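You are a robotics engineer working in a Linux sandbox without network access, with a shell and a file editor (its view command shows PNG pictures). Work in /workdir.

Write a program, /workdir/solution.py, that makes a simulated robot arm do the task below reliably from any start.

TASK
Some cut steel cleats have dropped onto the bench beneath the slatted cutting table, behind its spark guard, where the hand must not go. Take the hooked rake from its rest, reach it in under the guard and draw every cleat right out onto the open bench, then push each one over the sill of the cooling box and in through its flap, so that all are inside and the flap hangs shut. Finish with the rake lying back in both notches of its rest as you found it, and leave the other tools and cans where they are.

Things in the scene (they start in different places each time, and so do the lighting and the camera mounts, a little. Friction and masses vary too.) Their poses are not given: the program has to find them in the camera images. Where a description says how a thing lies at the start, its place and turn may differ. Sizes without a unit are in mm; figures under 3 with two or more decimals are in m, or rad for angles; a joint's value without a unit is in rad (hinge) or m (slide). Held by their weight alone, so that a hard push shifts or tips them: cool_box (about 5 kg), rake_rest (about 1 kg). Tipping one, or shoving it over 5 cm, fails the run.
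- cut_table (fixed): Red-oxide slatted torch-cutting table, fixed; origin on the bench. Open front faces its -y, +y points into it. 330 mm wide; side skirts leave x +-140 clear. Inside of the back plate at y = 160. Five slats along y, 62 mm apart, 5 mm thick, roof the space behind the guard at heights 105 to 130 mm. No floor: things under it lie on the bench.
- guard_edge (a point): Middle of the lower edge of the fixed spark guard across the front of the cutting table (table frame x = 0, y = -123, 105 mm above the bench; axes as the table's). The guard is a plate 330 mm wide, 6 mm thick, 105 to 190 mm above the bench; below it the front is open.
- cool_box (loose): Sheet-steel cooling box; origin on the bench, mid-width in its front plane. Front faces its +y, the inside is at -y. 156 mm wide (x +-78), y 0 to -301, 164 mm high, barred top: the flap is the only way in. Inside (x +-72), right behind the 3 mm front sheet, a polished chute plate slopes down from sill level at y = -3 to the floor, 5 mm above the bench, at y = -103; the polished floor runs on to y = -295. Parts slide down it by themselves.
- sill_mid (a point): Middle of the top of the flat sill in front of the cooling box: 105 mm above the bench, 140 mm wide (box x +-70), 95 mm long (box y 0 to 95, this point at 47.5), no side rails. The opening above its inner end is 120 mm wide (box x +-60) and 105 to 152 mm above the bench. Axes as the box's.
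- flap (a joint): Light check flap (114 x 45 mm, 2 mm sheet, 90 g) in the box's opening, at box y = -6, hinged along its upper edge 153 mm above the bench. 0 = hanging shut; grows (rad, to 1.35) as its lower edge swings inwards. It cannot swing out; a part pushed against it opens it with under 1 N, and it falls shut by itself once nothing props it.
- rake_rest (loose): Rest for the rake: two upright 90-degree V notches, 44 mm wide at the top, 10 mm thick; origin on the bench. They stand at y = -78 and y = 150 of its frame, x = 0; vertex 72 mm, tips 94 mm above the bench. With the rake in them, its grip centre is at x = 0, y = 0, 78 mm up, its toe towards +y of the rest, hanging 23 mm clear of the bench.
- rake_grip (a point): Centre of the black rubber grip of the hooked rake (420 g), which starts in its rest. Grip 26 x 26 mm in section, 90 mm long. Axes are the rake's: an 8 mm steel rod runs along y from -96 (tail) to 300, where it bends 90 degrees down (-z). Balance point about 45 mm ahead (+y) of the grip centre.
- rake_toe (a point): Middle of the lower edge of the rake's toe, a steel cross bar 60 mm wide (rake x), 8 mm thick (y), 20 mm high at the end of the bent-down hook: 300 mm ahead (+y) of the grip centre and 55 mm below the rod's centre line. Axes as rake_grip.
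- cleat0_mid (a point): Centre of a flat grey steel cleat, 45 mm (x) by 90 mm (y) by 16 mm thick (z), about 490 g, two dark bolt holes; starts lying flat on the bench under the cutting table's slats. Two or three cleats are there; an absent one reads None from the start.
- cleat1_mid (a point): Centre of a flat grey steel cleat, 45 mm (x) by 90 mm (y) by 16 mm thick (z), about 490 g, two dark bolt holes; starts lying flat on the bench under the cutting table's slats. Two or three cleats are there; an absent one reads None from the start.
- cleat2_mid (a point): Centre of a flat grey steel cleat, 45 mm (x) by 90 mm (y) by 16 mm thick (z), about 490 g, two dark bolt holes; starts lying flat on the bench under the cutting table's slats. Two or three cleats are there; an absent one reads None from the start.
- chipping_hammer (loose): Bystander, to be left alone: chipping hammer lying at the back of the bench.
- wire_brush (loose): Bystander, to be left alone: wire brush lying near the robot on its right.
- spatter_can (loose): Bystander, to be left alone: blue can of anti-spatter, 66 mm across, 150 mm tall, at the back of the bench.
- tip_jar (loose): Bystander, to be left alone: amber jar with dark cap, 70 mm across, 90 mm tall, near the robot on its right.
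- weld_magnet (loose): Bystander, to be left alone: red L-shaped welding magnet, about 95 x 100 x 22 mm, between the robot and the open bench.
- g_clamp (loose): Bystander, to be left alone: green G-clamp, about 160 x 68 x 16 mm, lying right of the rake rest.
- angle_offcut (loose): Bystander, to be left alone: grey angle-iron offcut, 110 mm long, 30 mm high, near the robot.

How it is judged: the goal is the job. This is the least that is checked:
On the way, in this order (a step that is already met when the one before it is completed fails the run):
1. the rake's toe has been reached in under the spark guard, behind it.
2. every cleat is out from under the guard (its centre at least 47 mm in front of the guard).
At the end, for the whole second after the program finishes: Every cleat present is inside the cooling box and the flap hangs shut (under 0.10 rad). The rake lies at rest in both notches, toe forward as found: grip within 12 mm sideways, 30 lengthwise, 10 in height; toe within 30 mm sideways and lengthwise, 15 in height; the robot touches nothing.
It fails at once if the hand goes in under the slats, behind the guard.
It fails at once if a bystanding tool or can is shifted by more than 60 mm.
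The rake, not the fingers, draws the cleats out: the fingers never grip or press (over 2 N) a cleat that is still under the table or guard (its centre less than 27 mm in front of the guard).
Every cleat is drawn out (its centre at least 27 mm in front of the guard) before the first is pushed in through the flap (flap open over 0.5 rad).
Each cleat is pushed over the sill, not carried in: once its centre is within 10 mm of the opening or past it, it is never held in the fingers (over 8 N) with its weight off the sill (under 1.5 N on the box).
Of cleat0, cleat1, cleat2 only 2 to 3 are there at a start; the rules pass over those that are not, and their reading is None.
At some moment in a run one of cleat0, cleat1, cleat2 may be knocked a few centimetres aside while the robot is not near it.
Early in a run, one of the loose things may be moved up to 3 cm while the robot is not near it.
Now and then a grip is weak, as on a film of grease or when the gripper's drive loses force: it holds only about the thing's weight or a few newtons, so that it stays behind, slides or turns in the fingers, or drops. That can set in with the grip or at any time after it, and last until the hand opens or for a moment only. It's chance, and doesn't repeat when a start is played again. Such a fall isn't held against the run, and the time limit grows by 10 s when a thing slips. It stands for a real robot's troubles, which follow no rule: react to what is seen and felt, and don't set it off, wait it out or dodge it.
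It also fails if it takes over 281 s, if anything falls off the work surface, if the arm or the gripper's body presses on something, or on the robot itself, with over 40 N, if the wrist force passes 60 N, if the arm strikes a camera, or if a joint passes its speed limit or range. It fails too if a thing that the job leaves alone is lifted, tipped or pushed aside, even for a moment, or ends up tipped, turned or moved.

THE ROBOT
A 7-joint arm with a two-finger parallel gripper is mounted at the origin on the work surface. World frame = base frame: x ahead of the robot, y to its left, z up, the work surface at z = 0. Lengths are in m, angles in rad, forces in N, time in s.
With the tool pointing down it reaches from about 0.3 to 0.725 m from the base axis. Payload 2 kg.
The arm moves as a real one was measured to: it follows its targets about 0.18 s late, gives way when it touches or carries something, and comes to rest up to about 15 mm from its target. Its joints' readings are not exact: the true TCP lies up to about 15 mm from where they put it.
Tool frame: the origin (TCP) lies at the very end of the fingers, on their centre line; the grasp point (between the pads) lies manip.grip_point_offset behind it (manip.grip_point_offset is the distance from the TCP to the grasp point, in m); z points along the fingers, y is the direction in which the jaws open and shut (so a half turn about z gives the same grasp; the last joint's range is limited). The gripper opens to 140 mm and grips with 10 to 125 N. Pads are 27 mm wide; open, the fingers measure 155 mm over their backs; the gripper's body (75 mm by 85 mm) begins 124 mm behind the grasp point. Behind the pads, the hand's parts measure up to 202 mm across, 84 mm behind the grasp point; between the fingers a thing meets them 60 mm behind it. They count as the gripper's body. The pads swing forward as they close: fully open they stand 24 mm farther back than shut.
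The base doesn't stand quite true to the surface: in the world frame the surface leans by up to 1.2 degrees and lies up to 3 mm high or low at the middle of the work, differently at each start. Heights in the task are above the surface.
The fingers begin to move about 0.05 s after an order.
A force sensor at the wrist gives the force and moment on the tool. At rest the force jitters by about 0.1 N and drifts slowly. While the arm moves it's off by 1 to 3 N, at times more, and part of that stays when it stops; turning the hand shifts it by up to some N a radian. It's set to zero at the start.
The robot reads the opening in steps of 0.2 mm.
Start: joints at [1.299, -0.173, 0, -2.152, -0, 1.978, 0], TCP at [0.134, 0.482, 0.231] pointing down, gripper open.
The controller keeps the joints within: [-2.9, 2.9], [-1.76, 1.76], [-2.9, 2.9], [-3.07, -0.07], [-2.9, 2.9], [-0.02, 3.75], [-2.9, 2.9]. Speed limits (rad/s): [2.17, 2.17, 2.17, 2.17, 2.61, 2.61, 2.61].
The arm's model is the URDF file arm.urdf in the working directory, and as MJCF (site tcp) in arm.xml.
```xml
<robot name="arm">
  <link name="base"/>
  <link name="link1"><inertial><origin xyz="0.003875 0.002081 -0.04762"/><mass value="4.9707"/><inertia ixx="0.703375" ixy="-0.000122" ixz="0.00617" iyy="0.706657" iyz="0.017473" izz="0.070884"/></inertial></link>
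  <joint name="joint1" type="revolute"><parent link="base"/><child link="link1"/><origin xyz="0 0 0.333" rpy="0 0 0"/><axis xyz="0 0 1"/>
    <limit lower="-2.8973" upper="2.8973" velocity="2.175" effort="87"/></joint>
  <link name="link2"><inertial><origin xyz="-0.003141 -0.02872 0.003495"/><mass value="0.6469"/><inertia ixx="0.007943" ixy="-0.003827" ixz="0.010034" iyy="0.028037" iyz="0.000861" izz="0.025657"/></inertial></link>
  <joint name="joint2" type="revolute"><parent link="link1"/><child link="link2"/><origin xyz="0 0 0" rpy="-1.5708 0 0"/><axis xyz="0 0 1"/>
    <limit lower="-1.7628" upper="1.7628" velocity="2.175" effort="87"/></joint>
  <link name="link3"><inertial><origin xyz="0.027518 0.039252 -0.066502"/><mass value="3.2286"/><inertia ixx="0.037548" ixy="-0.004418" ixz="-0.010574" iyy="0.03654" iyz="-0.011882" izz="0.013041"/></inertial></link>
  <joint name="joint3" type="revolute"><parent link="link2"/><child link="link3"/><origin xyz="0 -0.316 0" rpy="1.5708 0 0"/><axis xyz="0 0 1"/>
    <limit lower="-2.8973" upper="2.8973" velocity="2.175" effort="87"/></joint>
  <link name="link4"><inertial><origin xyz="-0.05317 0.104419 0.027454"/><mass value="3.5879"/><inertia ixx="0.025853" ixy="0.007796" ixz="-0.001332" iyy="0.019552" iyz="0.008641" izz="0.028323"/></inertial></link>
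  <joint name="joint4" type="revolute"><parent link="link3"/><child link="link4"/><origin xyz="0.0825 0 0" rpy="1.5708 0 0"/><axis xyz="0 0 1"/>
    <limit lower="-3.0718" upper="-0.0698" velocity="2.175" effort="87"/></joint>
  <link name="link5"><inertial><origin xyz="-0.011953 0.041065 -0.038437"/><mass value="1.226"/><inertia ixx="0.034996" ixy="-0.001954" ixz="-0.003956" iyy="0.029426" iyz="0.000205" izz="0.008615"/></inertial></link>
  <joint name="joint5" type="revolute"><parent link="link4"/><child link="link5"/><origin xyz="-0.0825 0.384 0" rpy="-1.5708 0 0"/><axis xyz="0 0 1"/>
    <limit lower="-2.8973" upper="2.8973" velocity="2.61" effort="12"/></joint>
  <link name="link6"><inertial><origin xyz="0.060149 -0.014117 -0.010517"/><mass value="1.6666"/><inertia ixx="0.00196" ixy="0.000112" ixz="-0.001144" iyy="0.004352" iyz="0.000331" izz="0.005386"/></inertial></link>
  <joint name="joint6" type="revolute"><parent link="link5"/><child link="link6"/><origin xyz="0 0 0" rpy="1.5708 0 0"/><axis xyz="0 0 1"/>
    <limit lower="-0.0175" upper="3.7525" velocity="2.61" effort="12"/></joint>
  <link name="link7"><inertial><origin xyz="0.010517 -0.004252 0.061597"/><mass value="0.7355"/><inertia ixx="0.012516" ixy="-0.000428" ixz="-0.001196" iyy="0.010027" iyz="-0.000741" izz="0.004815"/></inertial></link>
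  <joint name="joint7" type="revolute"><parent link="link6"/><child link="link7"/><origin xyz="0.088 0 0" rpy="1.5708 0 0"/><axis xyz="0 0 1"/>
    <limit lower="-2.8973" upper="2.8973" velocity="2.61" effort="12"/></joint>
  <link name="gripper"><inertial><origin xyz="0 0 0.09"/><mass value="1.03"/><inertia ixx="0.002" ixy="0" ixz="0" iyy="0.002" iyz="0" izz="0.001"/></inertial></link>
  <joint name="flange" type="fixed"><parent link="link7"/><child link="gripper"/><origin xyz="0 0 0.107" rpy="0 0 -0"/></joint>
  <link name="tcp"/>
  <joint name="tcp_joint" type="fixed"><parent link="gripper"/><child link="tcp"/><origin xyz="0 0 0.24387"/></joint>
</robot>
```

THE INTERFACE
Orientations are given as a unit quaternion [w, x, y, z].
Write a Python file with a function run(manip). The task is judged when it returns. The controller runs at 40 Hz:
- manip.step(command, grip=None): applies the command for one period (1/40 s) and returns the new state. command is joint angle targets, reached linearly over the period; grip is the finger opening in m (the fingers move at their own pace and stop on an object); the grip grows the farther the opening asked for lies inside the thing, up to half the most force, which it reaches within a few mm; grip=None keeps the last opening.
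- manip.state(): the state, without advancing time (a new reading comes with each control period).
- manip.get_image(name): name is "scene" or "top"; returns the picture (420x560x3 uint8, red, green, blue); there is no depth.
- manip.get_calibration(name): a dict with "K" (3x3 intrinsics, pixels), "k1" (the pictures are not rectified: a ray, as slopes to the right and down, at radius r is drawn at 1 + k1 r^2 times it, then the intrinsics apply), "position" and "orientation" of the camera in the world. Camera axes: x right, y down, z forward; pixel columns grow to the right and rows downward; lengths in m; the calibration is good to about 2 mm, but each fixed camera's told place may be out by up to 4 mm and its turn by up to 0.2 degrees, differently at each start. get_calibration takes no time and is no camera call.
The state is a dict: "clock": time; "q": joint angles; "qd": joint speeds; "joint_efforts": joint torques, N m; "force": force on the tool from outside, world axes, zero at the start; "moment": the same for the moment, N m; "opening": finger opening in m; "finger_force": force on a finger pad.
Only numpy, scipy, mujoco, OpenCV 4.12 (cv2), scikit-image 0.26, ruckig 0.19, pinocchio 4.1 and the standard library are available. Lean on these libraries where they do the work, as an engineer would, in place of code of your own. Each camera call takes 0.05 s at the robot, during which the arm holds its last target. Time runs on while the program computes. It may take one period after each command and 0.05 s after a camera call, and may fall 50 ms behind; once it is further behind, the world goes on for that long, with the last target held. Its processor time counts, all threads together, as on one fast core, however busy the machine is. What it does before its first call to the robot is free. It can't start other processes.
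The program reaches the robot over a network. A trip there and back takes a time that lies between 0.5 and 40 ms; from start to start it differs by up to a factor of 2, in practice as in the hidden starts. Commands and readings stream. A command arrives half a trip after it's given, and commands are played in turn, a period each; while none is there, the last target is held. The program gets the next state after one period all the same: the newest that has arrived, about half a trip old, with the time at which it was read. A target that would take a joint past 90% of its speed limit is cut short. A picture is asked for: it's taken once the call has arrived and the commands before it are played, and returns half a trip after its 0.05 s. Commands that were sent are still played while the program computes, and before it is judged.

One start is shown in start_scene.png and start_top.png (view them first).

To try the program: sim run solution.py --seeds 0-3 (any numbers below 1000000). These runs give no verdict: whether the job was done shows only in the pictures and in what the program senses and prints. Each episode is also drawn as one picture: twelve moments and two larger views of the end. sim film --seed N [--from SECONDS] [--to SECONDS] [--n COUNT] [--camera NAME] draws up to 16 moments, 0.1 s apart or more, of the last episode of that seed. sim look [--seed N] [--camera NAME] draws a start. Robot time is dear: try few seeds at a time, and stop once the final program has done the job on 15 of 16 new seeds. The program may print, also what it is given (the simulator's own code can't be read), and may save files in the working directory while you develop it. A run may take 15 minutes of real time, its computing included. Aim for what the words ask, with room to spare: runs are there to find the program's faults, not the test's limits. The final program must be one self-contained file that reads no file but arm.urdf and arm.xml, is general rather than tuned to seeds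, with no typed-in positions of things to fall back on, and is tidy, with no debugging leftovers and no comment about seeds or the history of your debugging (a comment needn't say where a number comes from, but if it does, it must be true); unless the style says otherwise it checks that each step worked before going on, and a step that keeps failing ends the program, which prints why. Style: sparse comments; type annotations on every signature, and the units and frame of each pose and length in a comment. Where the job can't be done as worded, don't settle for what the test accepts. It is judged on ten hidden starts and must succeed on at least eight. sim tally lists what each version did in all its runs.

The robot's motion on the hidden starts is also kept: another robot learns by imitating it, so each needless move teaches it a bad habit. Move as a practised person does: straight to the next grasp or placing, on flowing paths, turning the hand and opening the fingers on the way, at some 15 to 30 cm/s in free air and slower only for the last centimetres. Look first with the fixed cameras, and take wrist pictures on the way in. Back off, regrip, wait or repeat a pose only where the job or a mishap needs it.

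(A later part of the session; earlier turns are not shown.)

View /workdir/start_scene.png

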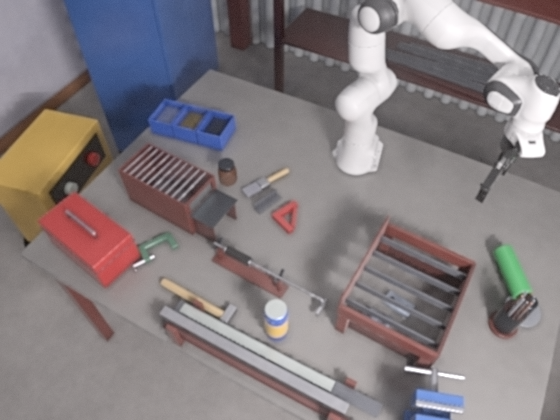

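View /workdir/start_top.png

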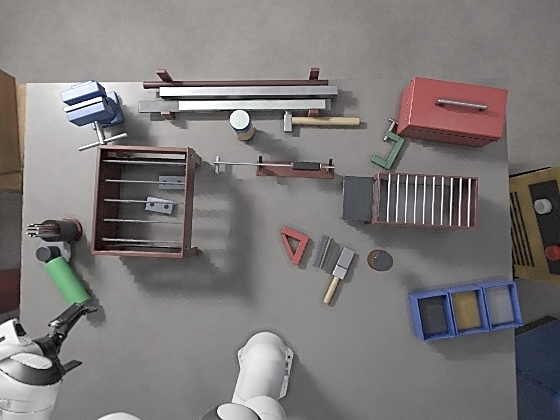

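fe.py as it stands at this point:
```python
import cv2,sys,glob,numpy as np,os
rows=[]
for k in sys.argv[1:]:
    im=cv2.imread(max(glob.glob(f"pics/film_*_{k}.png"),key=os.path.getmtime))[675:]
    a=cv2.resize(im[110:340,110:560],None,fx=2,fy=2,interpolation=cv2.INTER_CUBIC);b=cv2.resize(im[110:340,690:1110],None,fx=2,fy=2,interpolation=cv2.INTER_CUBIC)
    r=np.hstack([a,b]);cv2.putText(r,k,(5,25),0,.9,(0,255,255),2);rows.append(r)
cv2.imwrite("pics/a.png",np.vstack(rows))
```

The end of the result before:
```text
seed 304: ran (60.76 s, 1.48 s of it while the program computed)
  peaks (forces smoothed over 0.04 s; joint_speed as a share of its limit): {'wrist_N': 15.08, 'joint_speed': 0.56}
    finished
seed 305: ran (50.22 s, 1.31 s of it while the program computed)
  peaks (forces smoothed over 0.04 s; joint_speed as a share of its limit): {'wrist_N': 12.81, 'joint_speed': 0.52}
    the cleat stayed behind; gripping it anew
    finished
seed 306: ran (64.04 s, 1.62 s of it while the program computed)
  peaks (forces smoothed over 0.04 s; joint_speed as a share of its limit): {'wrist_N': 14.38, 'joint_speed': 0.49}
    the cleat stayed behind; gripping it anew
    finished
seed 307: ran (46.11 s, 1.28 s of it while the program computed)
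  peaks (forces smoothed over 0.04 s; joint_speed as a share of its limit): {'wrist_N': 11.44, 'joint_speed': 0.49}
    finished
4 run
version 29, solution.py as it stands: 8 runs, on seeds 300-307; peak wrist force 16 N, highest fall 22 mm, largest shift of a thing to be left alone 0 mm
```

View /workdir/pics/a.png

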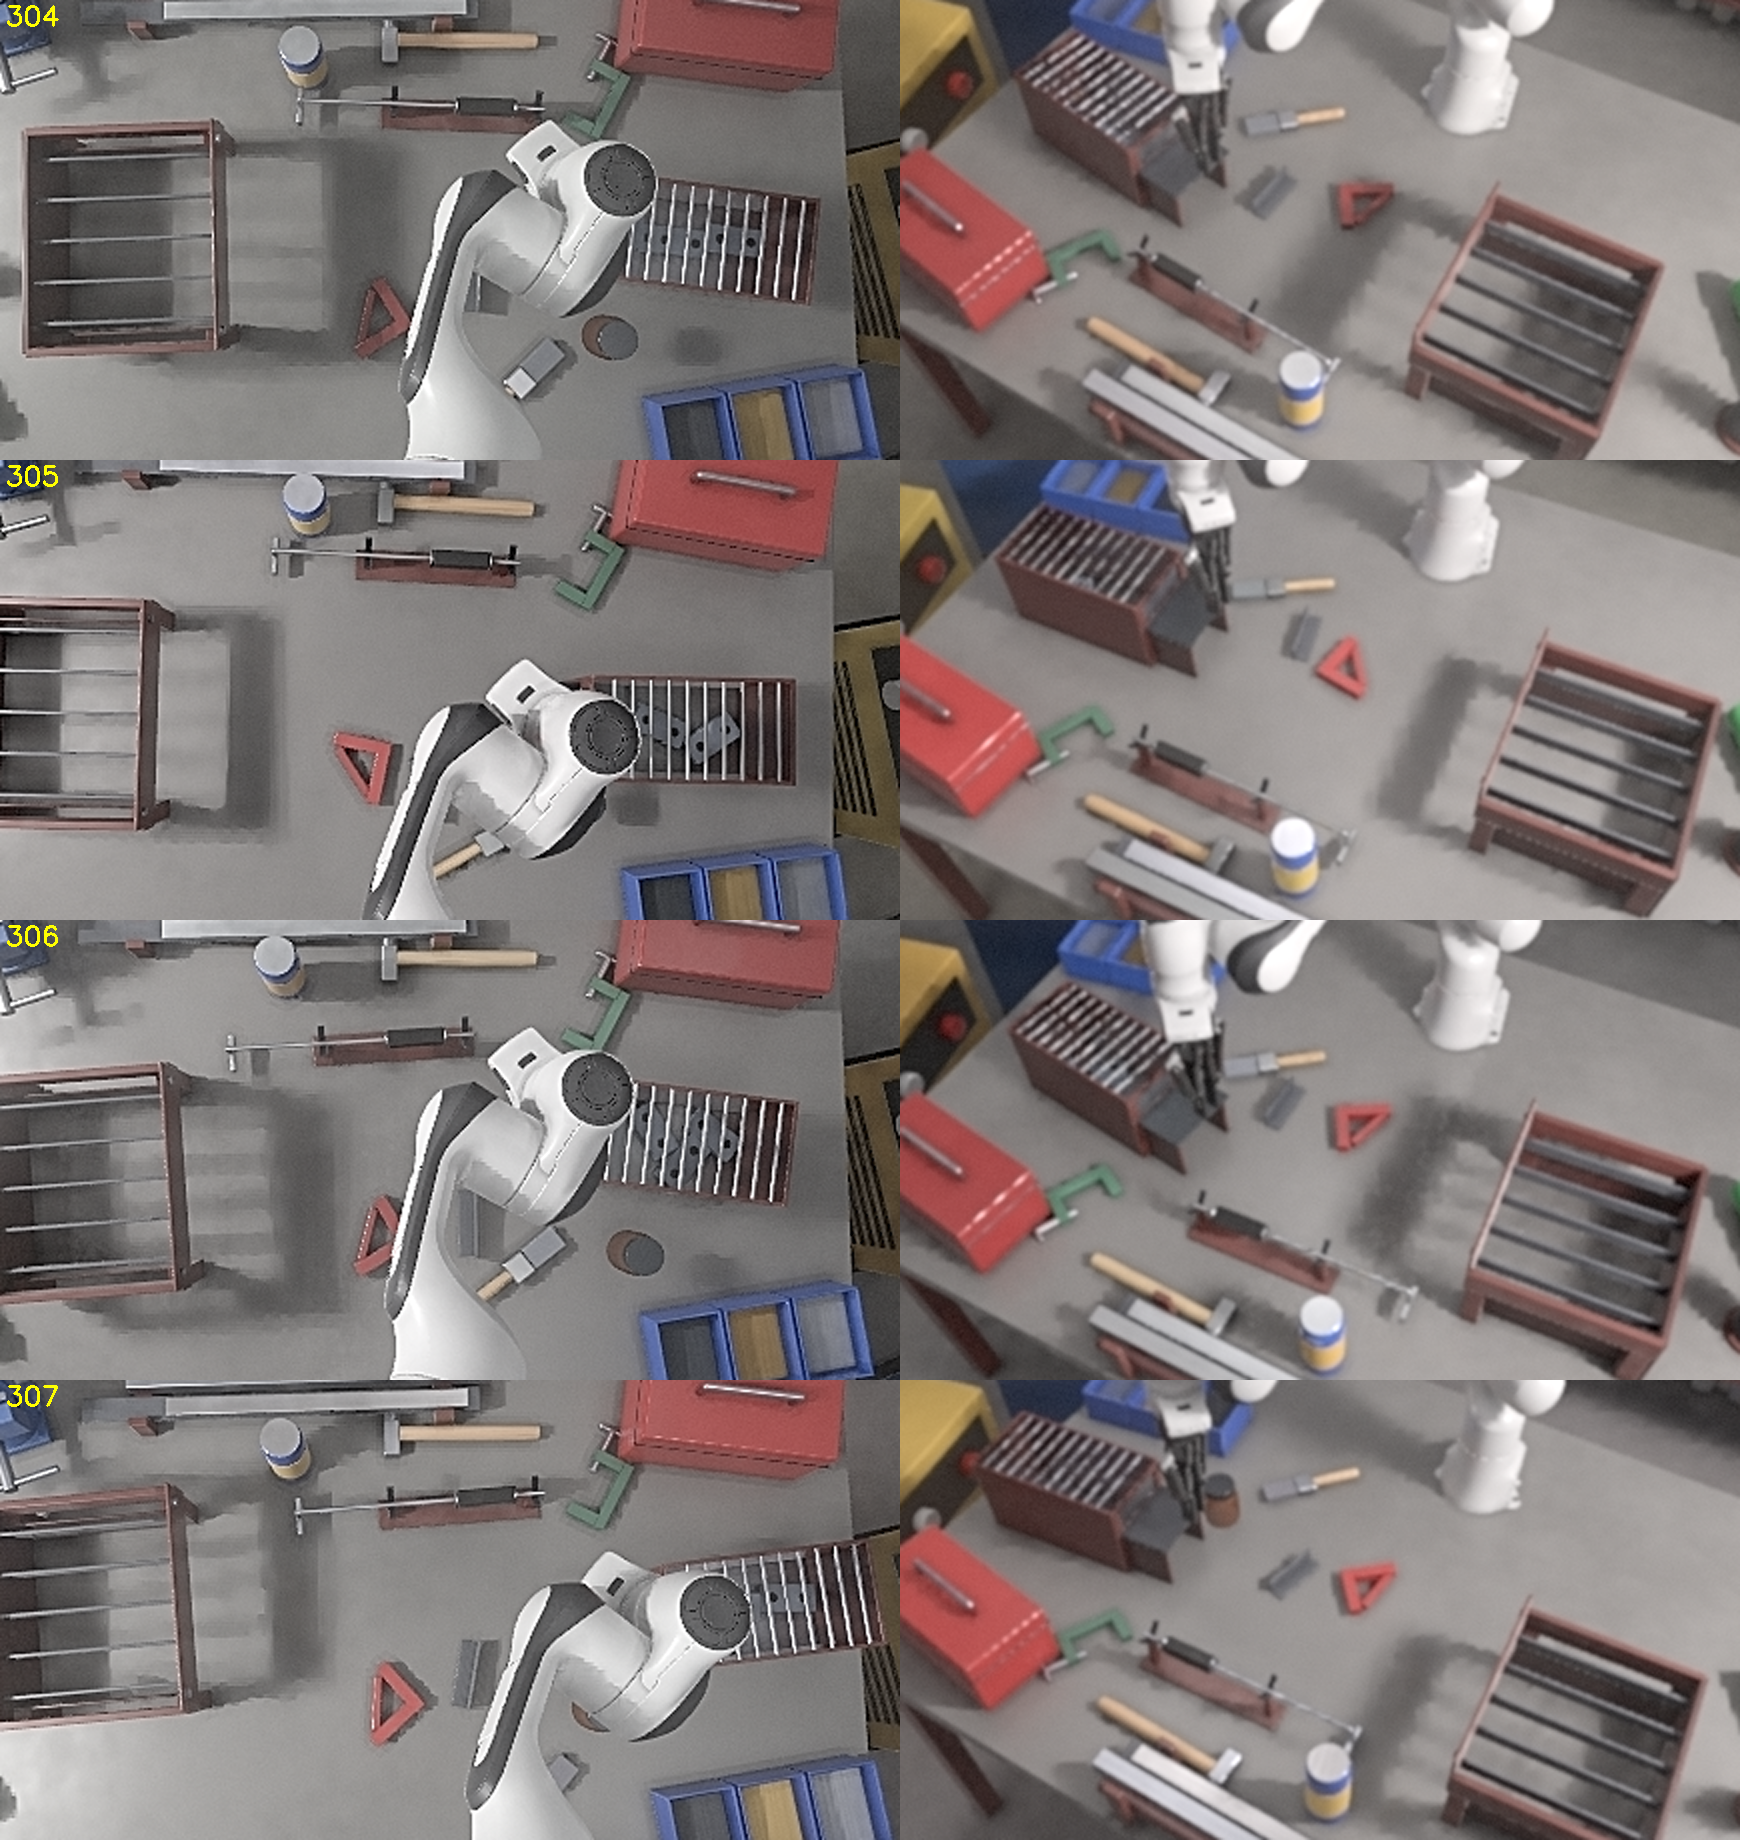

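```bash
cd /workdir && sim run solution.py --seeds 308-311 | grep -v -e drawn -e printed; python fe.py 308 309 310 311; sim tally | grep "as it stands"
```

View /workdir/pics/a.png

```text
seed 308: ran (68.35 s, 1.82 s of it while the program computed)
  peaks (forces smoothed over 0.04 s; joint_speed as a share of its limit): {'wrist_N': 14.99, 'joint_speed': 0.55}
    the fingers did not reach down beside the cleat; looking again
    finished
seed 309: ran (56.23 s, 2.32 s of it while the program computed)
  peaks (forces smoothed over 0.04 s; joint_speed as a share of its limit): {'wrist_N': 13.53, 'joint_speed': 0.47}
    the rake caught on something; taking it up again
    finished
seed 310: ran (60.14 s, 1.55 s of it while the program computed)
  peaks (forces smoothed over 0.04 s; joint_speed as a share of its limit): {'wrist_N': 11.59, 'joint_speed': 0.53}
    finished
seed 311: ran (67.54 s, 1.73 s of it while the program computed)
  peaks (forces smoothed over 0.04 s; joint_speed as a share of its limit): {'wrist_N': 14.12, 'joint_speed': 0.48}
    the fingers did not reach down beside the cleat; looking again
    finished
4 run
version 29, solution.py as it stands: 12 runs, on seeds 300-311; peak wrist force 16 N, highest fall 23 mm, largest shift of a thing to be left alone 0 mm
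```

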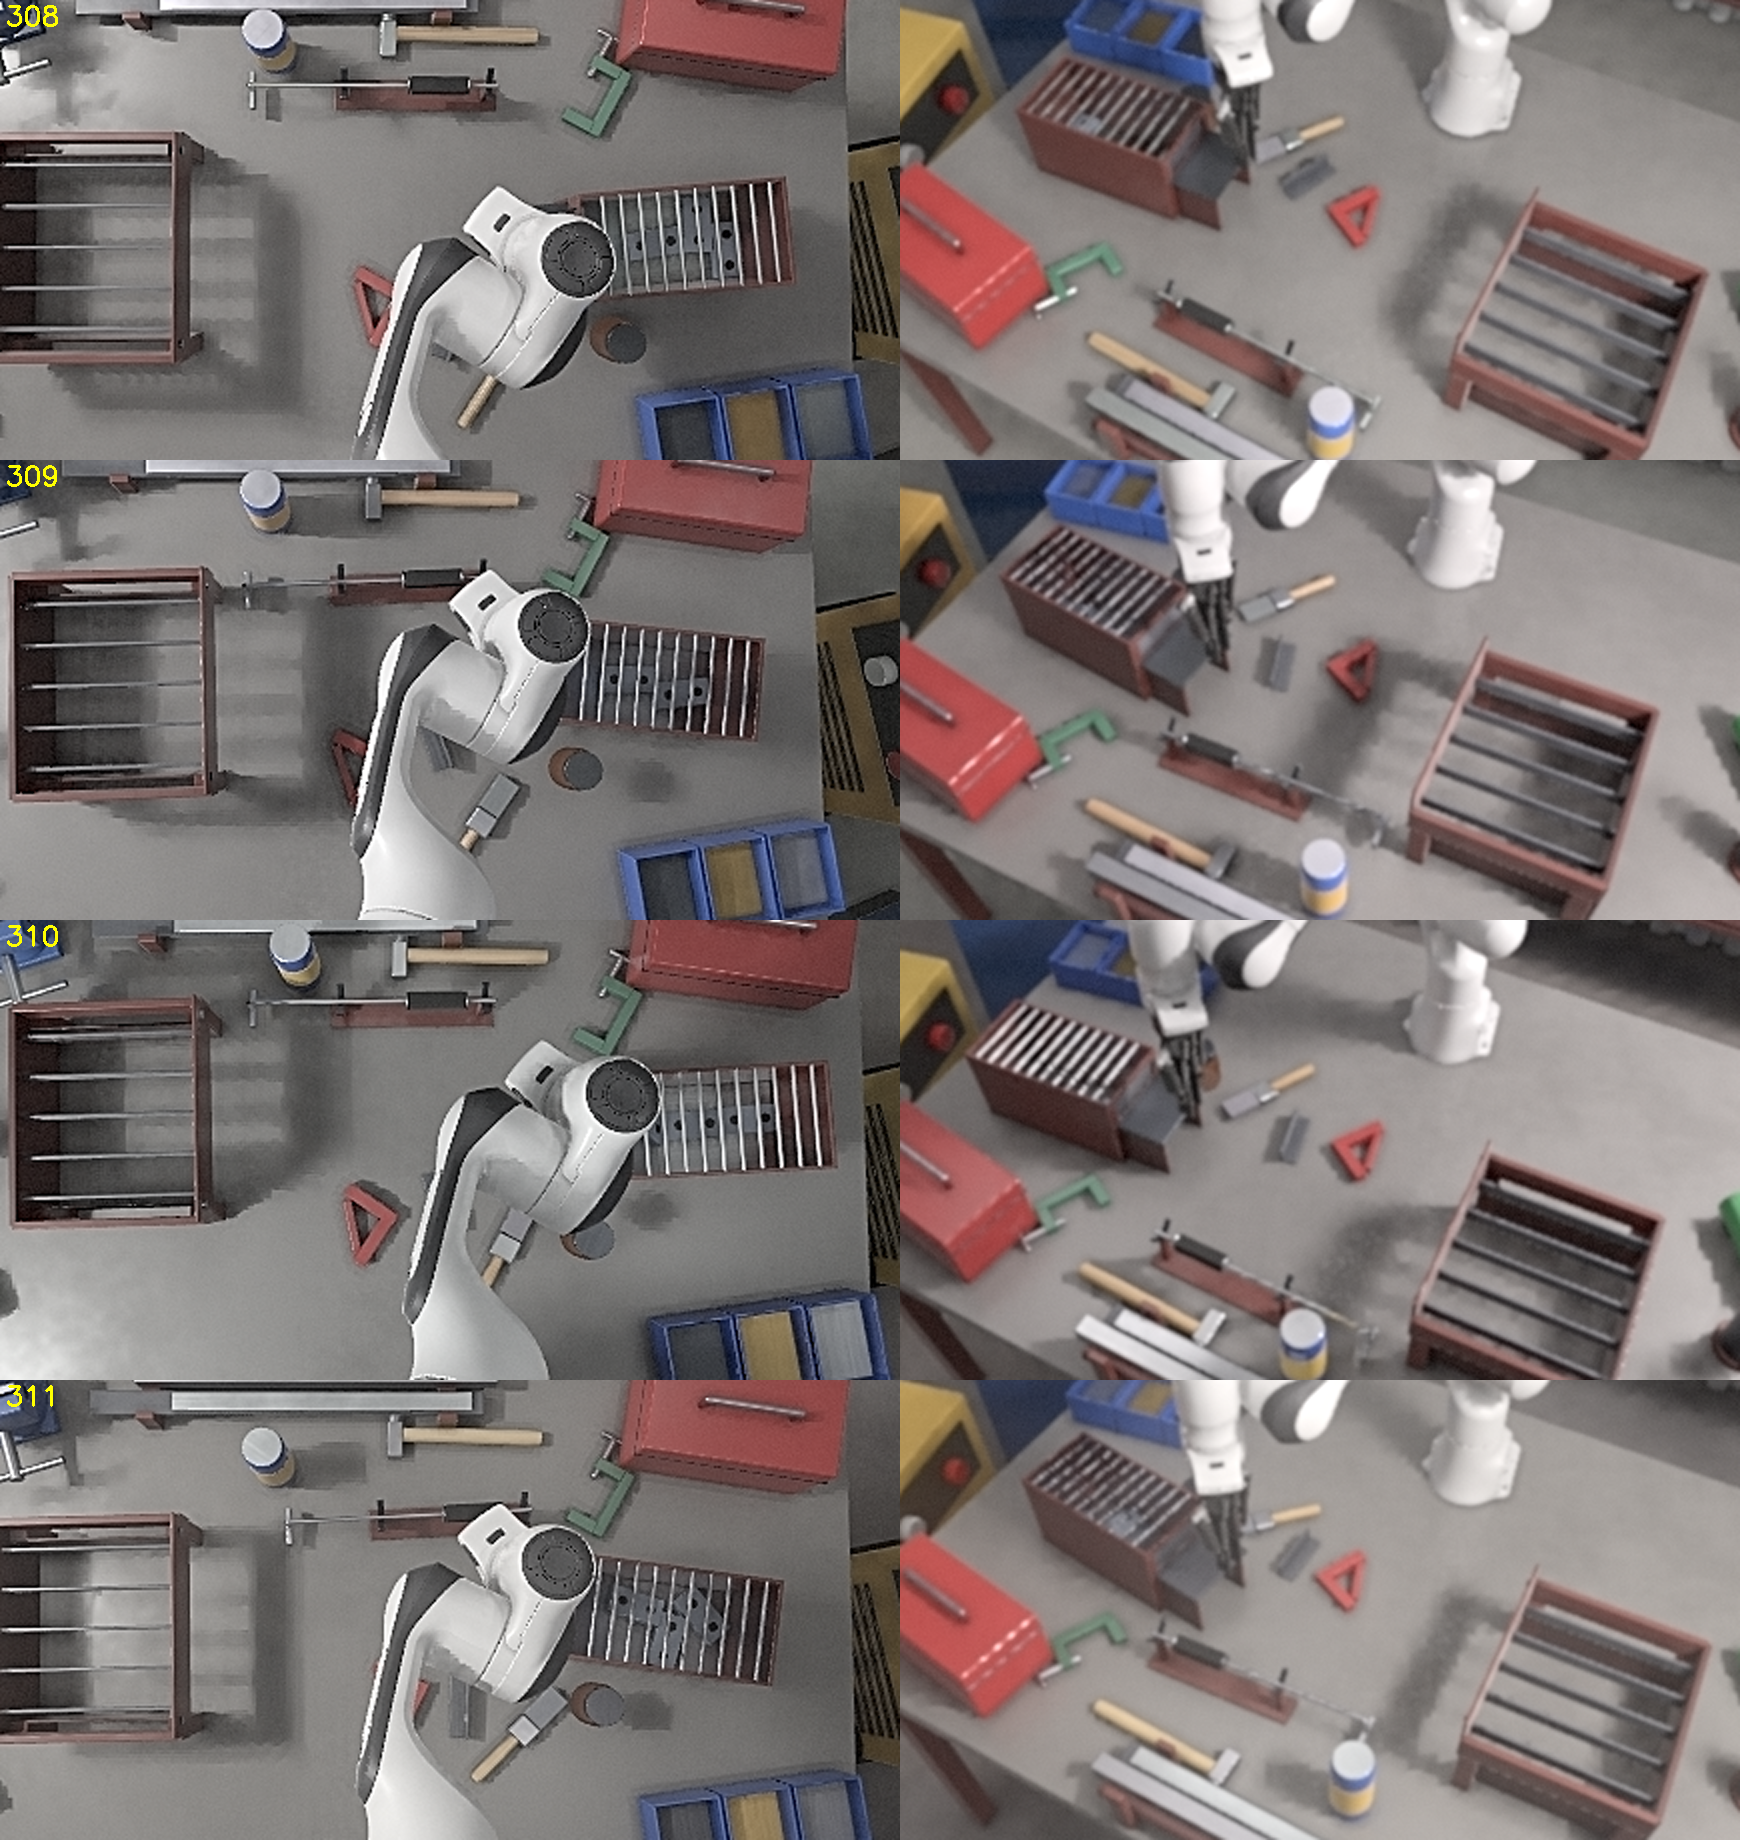

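```bash
cd /workdir && sim run solution.py --seeds 312-315 | grep -v -e drawn -e printed; python fe.py 312 313 314 315; sim tally | grep "as it stands"; md5sum solution.py; sim film --seed 308 --from 27 --to 57 --n 16 --camera top; sim film --seed 311 --from 27 --to 57 --n 16 --camera top; sim film --seed 309 --from 7 --to 22 --n 16 --camera top
```

View /workdir/pics/a.png

```text
seed 312: ran (69.58 s, 2.5 s of it while the program computed)
  peaks (forces smoothed over 0.04 s; joint_speed as a share of its limit): {'wrist_N': 18.61, 'joint_speed': 0.53}
    the fingers did not reach down beside the cleat; looking again
    finished
seed 313: ran (46.32 s, 1.19 s of it while the program computed)
  peaks (forces smoothed over 0.04 s; joint_speed as a share of its limit): {'wrist_N': 14.57, 'joint_speed': 0.43}
    finished
seed 314: ran (49.43 s, 1.28 s of it while the program computed)
  peaks (forces smoothed over 0.04 s; joint_speed as a share of its limit): {'wrist_N': 15.8, 'joint_speed': 0.46}
    the cleat stayed behind; gripping it anew
    finished
seed 315: ran (44.8 s, 1.19 s of it while the program computed)
  peaks (forces smoothed over 0.04 s; joint_speed as a share of its limit): {'wrist_N': 15.43, 'joint_speed': 0.53}
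    finished
4 run
version 29, solution.py as it stands: 16 runs, on seeds 300-315; peak wrist force 19 N, highest fall 23 mm, largest shift of a thing to be left alone 0 mm
bfd853ebb691a6ffd1e93598feaa701f  solution.py
picture: /workdir/pics/part_6_308.png
picture: /workdir/pics/part_7_311.png
picture: /workdir/pics/part_8_309.png
```

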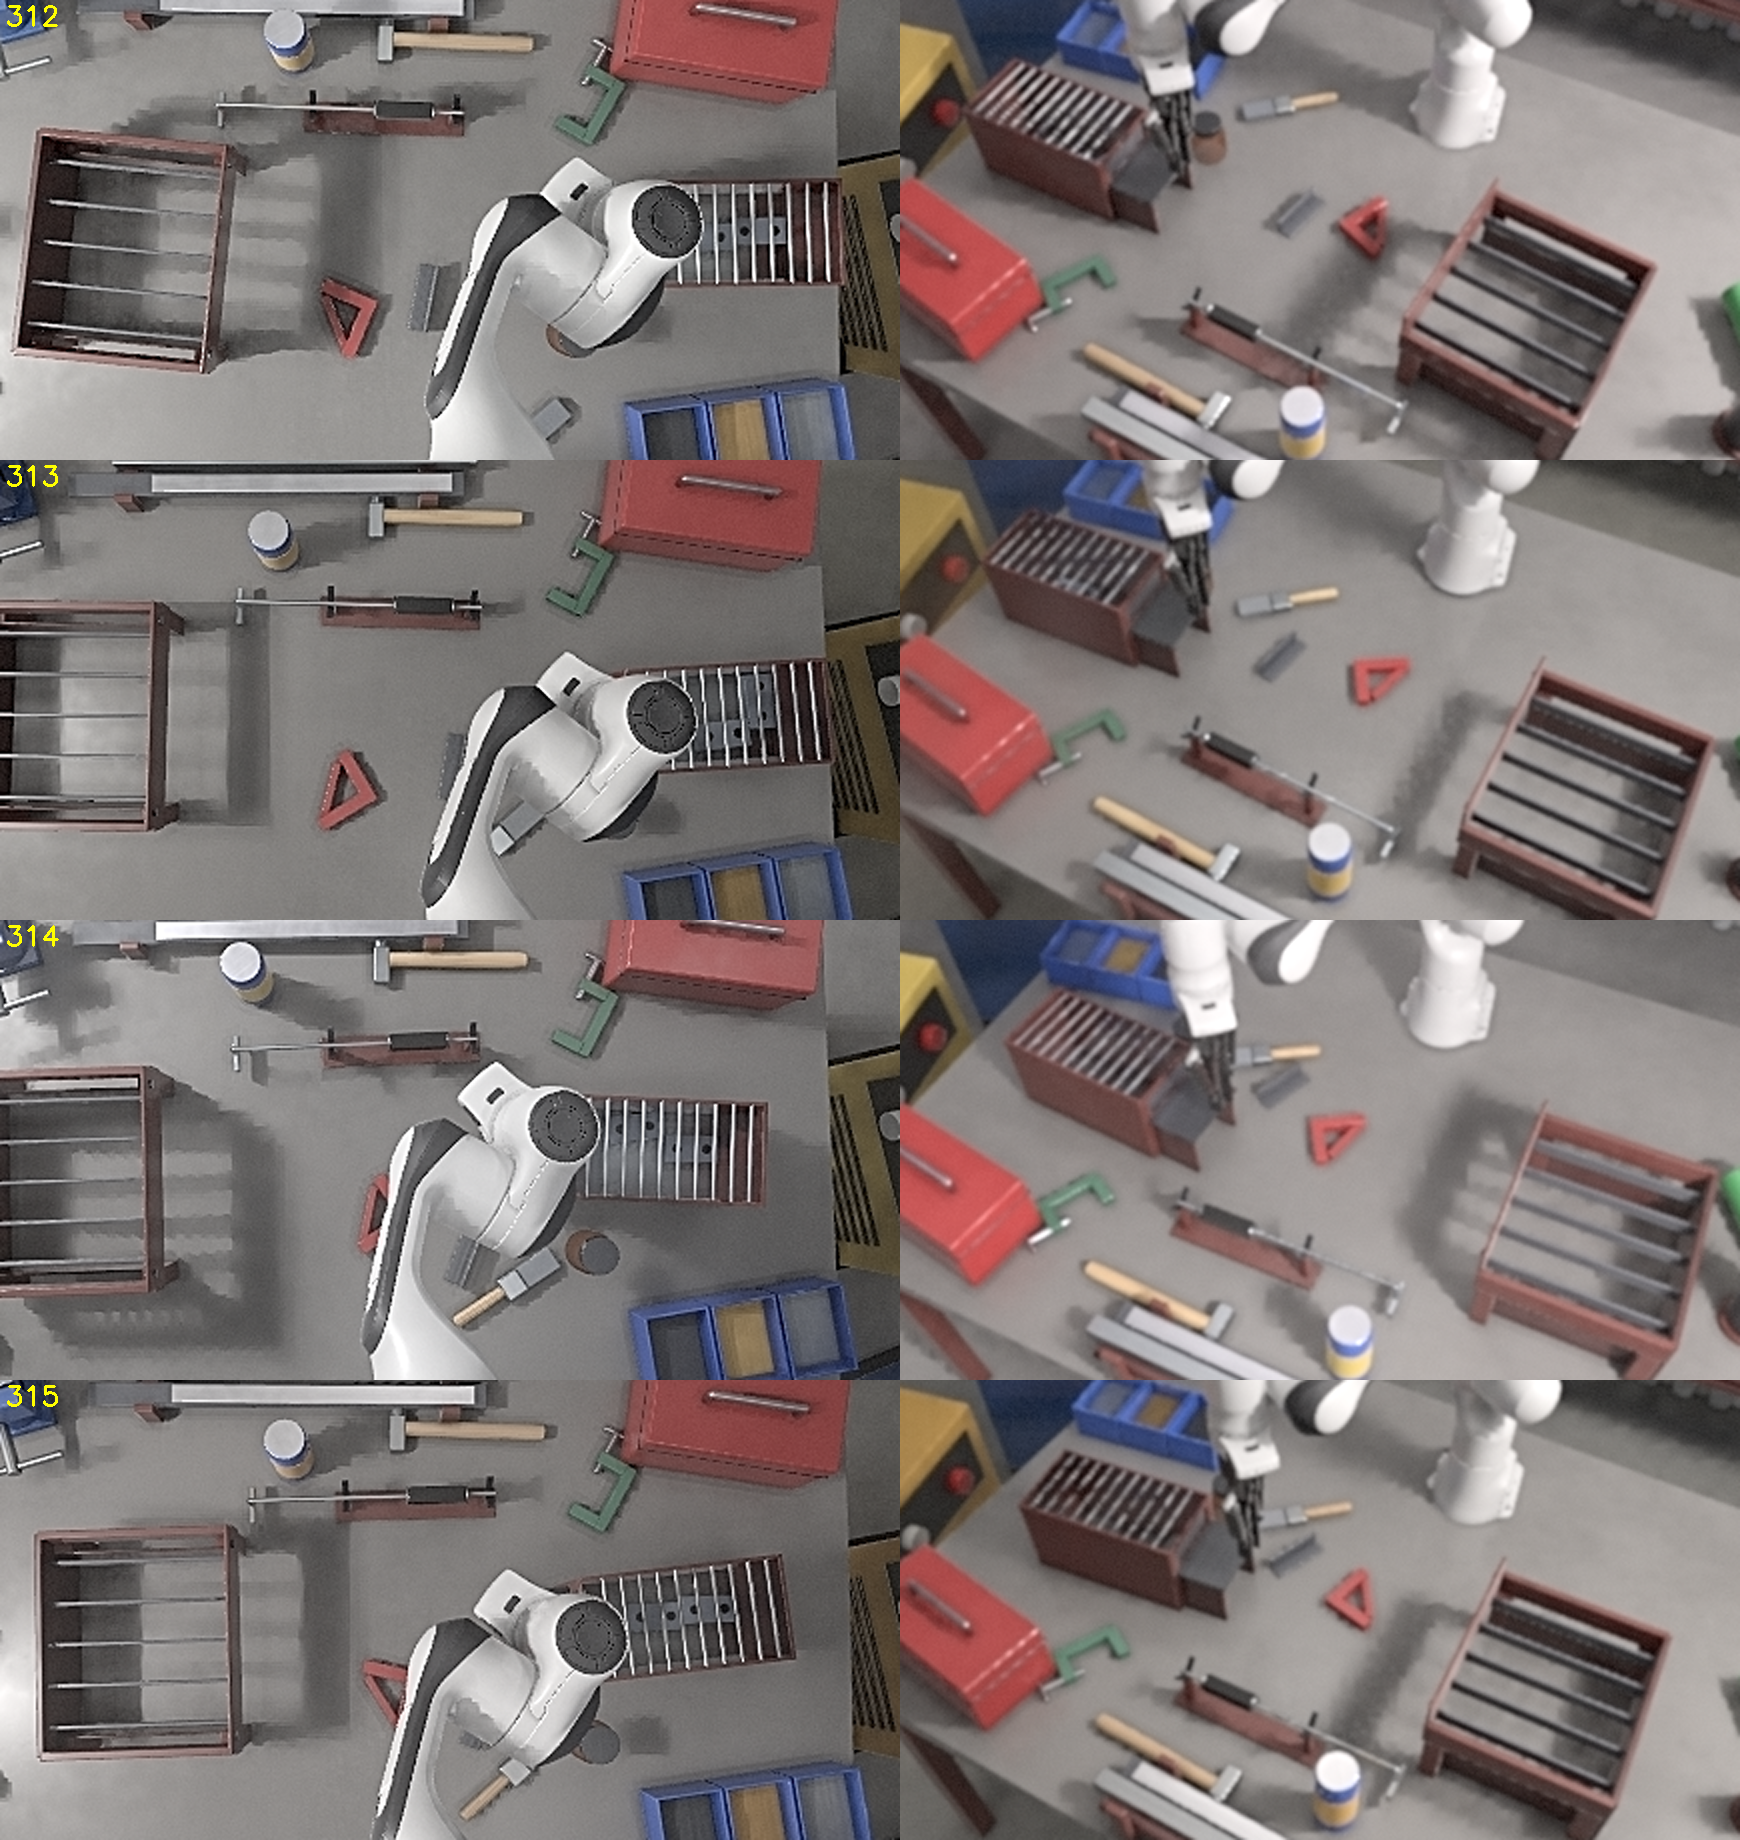

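```bash
cd /workdir && sim film --seed 312 --from 27 --to 57 --n 16 --camera top; python - <<'E'
import cv2,numpy as np,glob
rows=[]
for k in(308,311,312):
    im=cv2.imread(sorted(glob.glob(f"pics/part_*_{k}.png"))[-1]);T=[]
    for i in range(16):
        f=im[i//4*225:(i//4+1)*225,i%4*300:(i%4+1)*300];c=cv2.resize(f[75:165,80:160],None,fx=3,fy=3,interpolation=cv2.INTER_CUBIC);c[:14,:80]=f[:14,:80];T.append(c)
    rows+=[np.hstack(T[:8]),np.hstack(T[8:])]
cv2.imwrite("pics/a.png",np.vstack(rows))
E
```

View /workdir/pics/a.png

```text
picture: /workdir/pics/part_9_312.png
```

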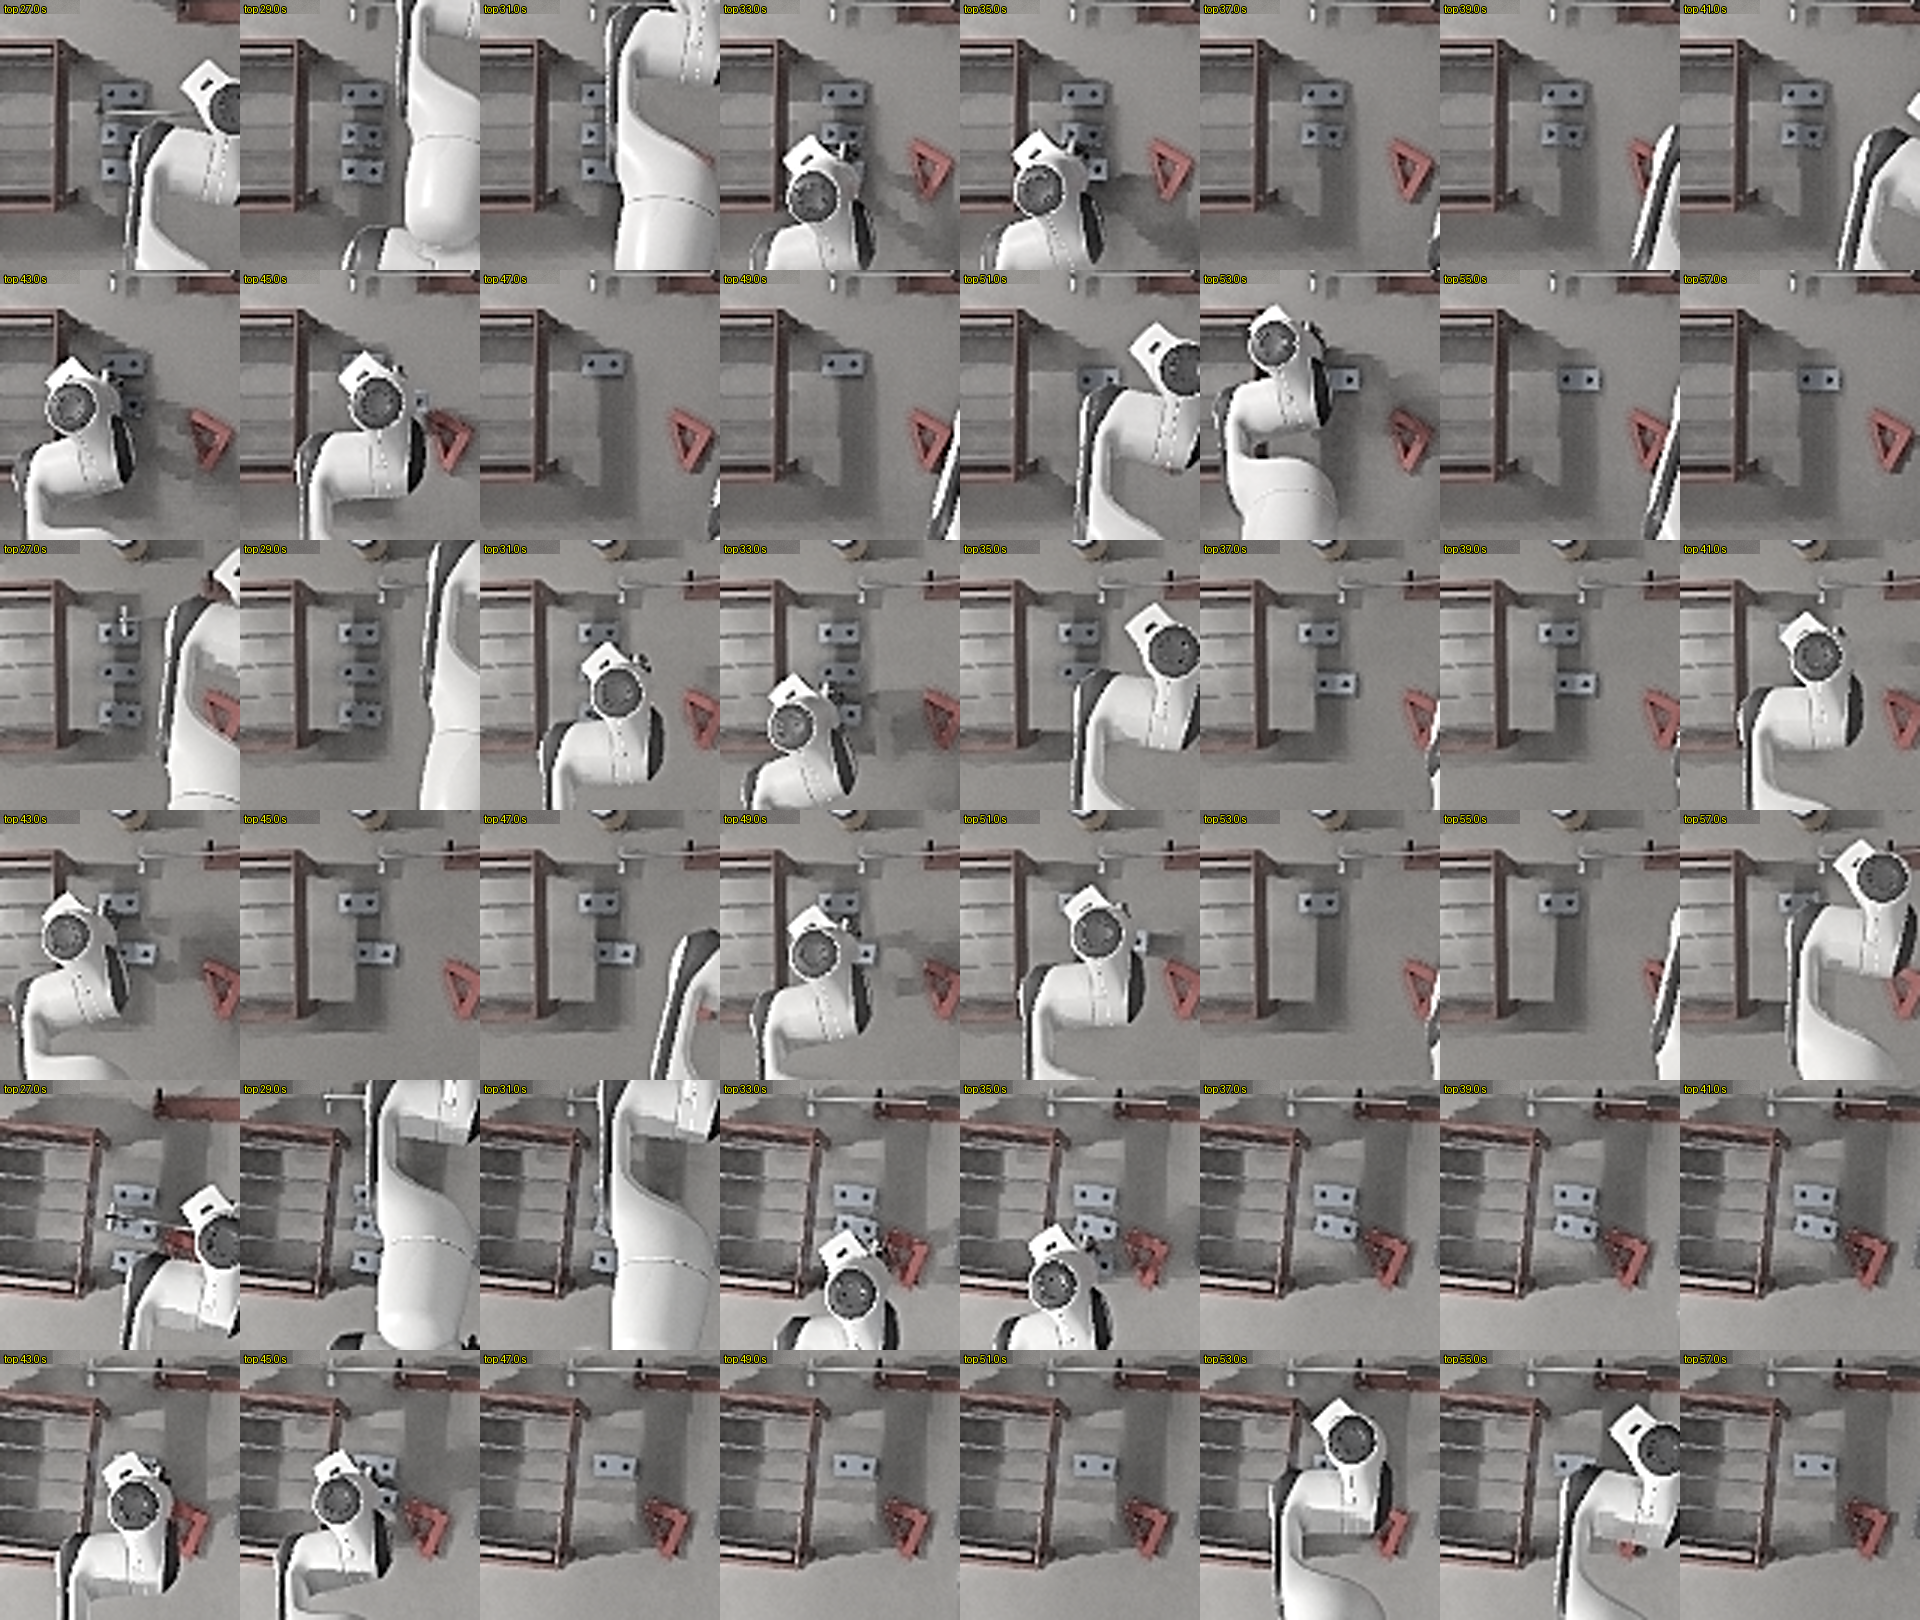

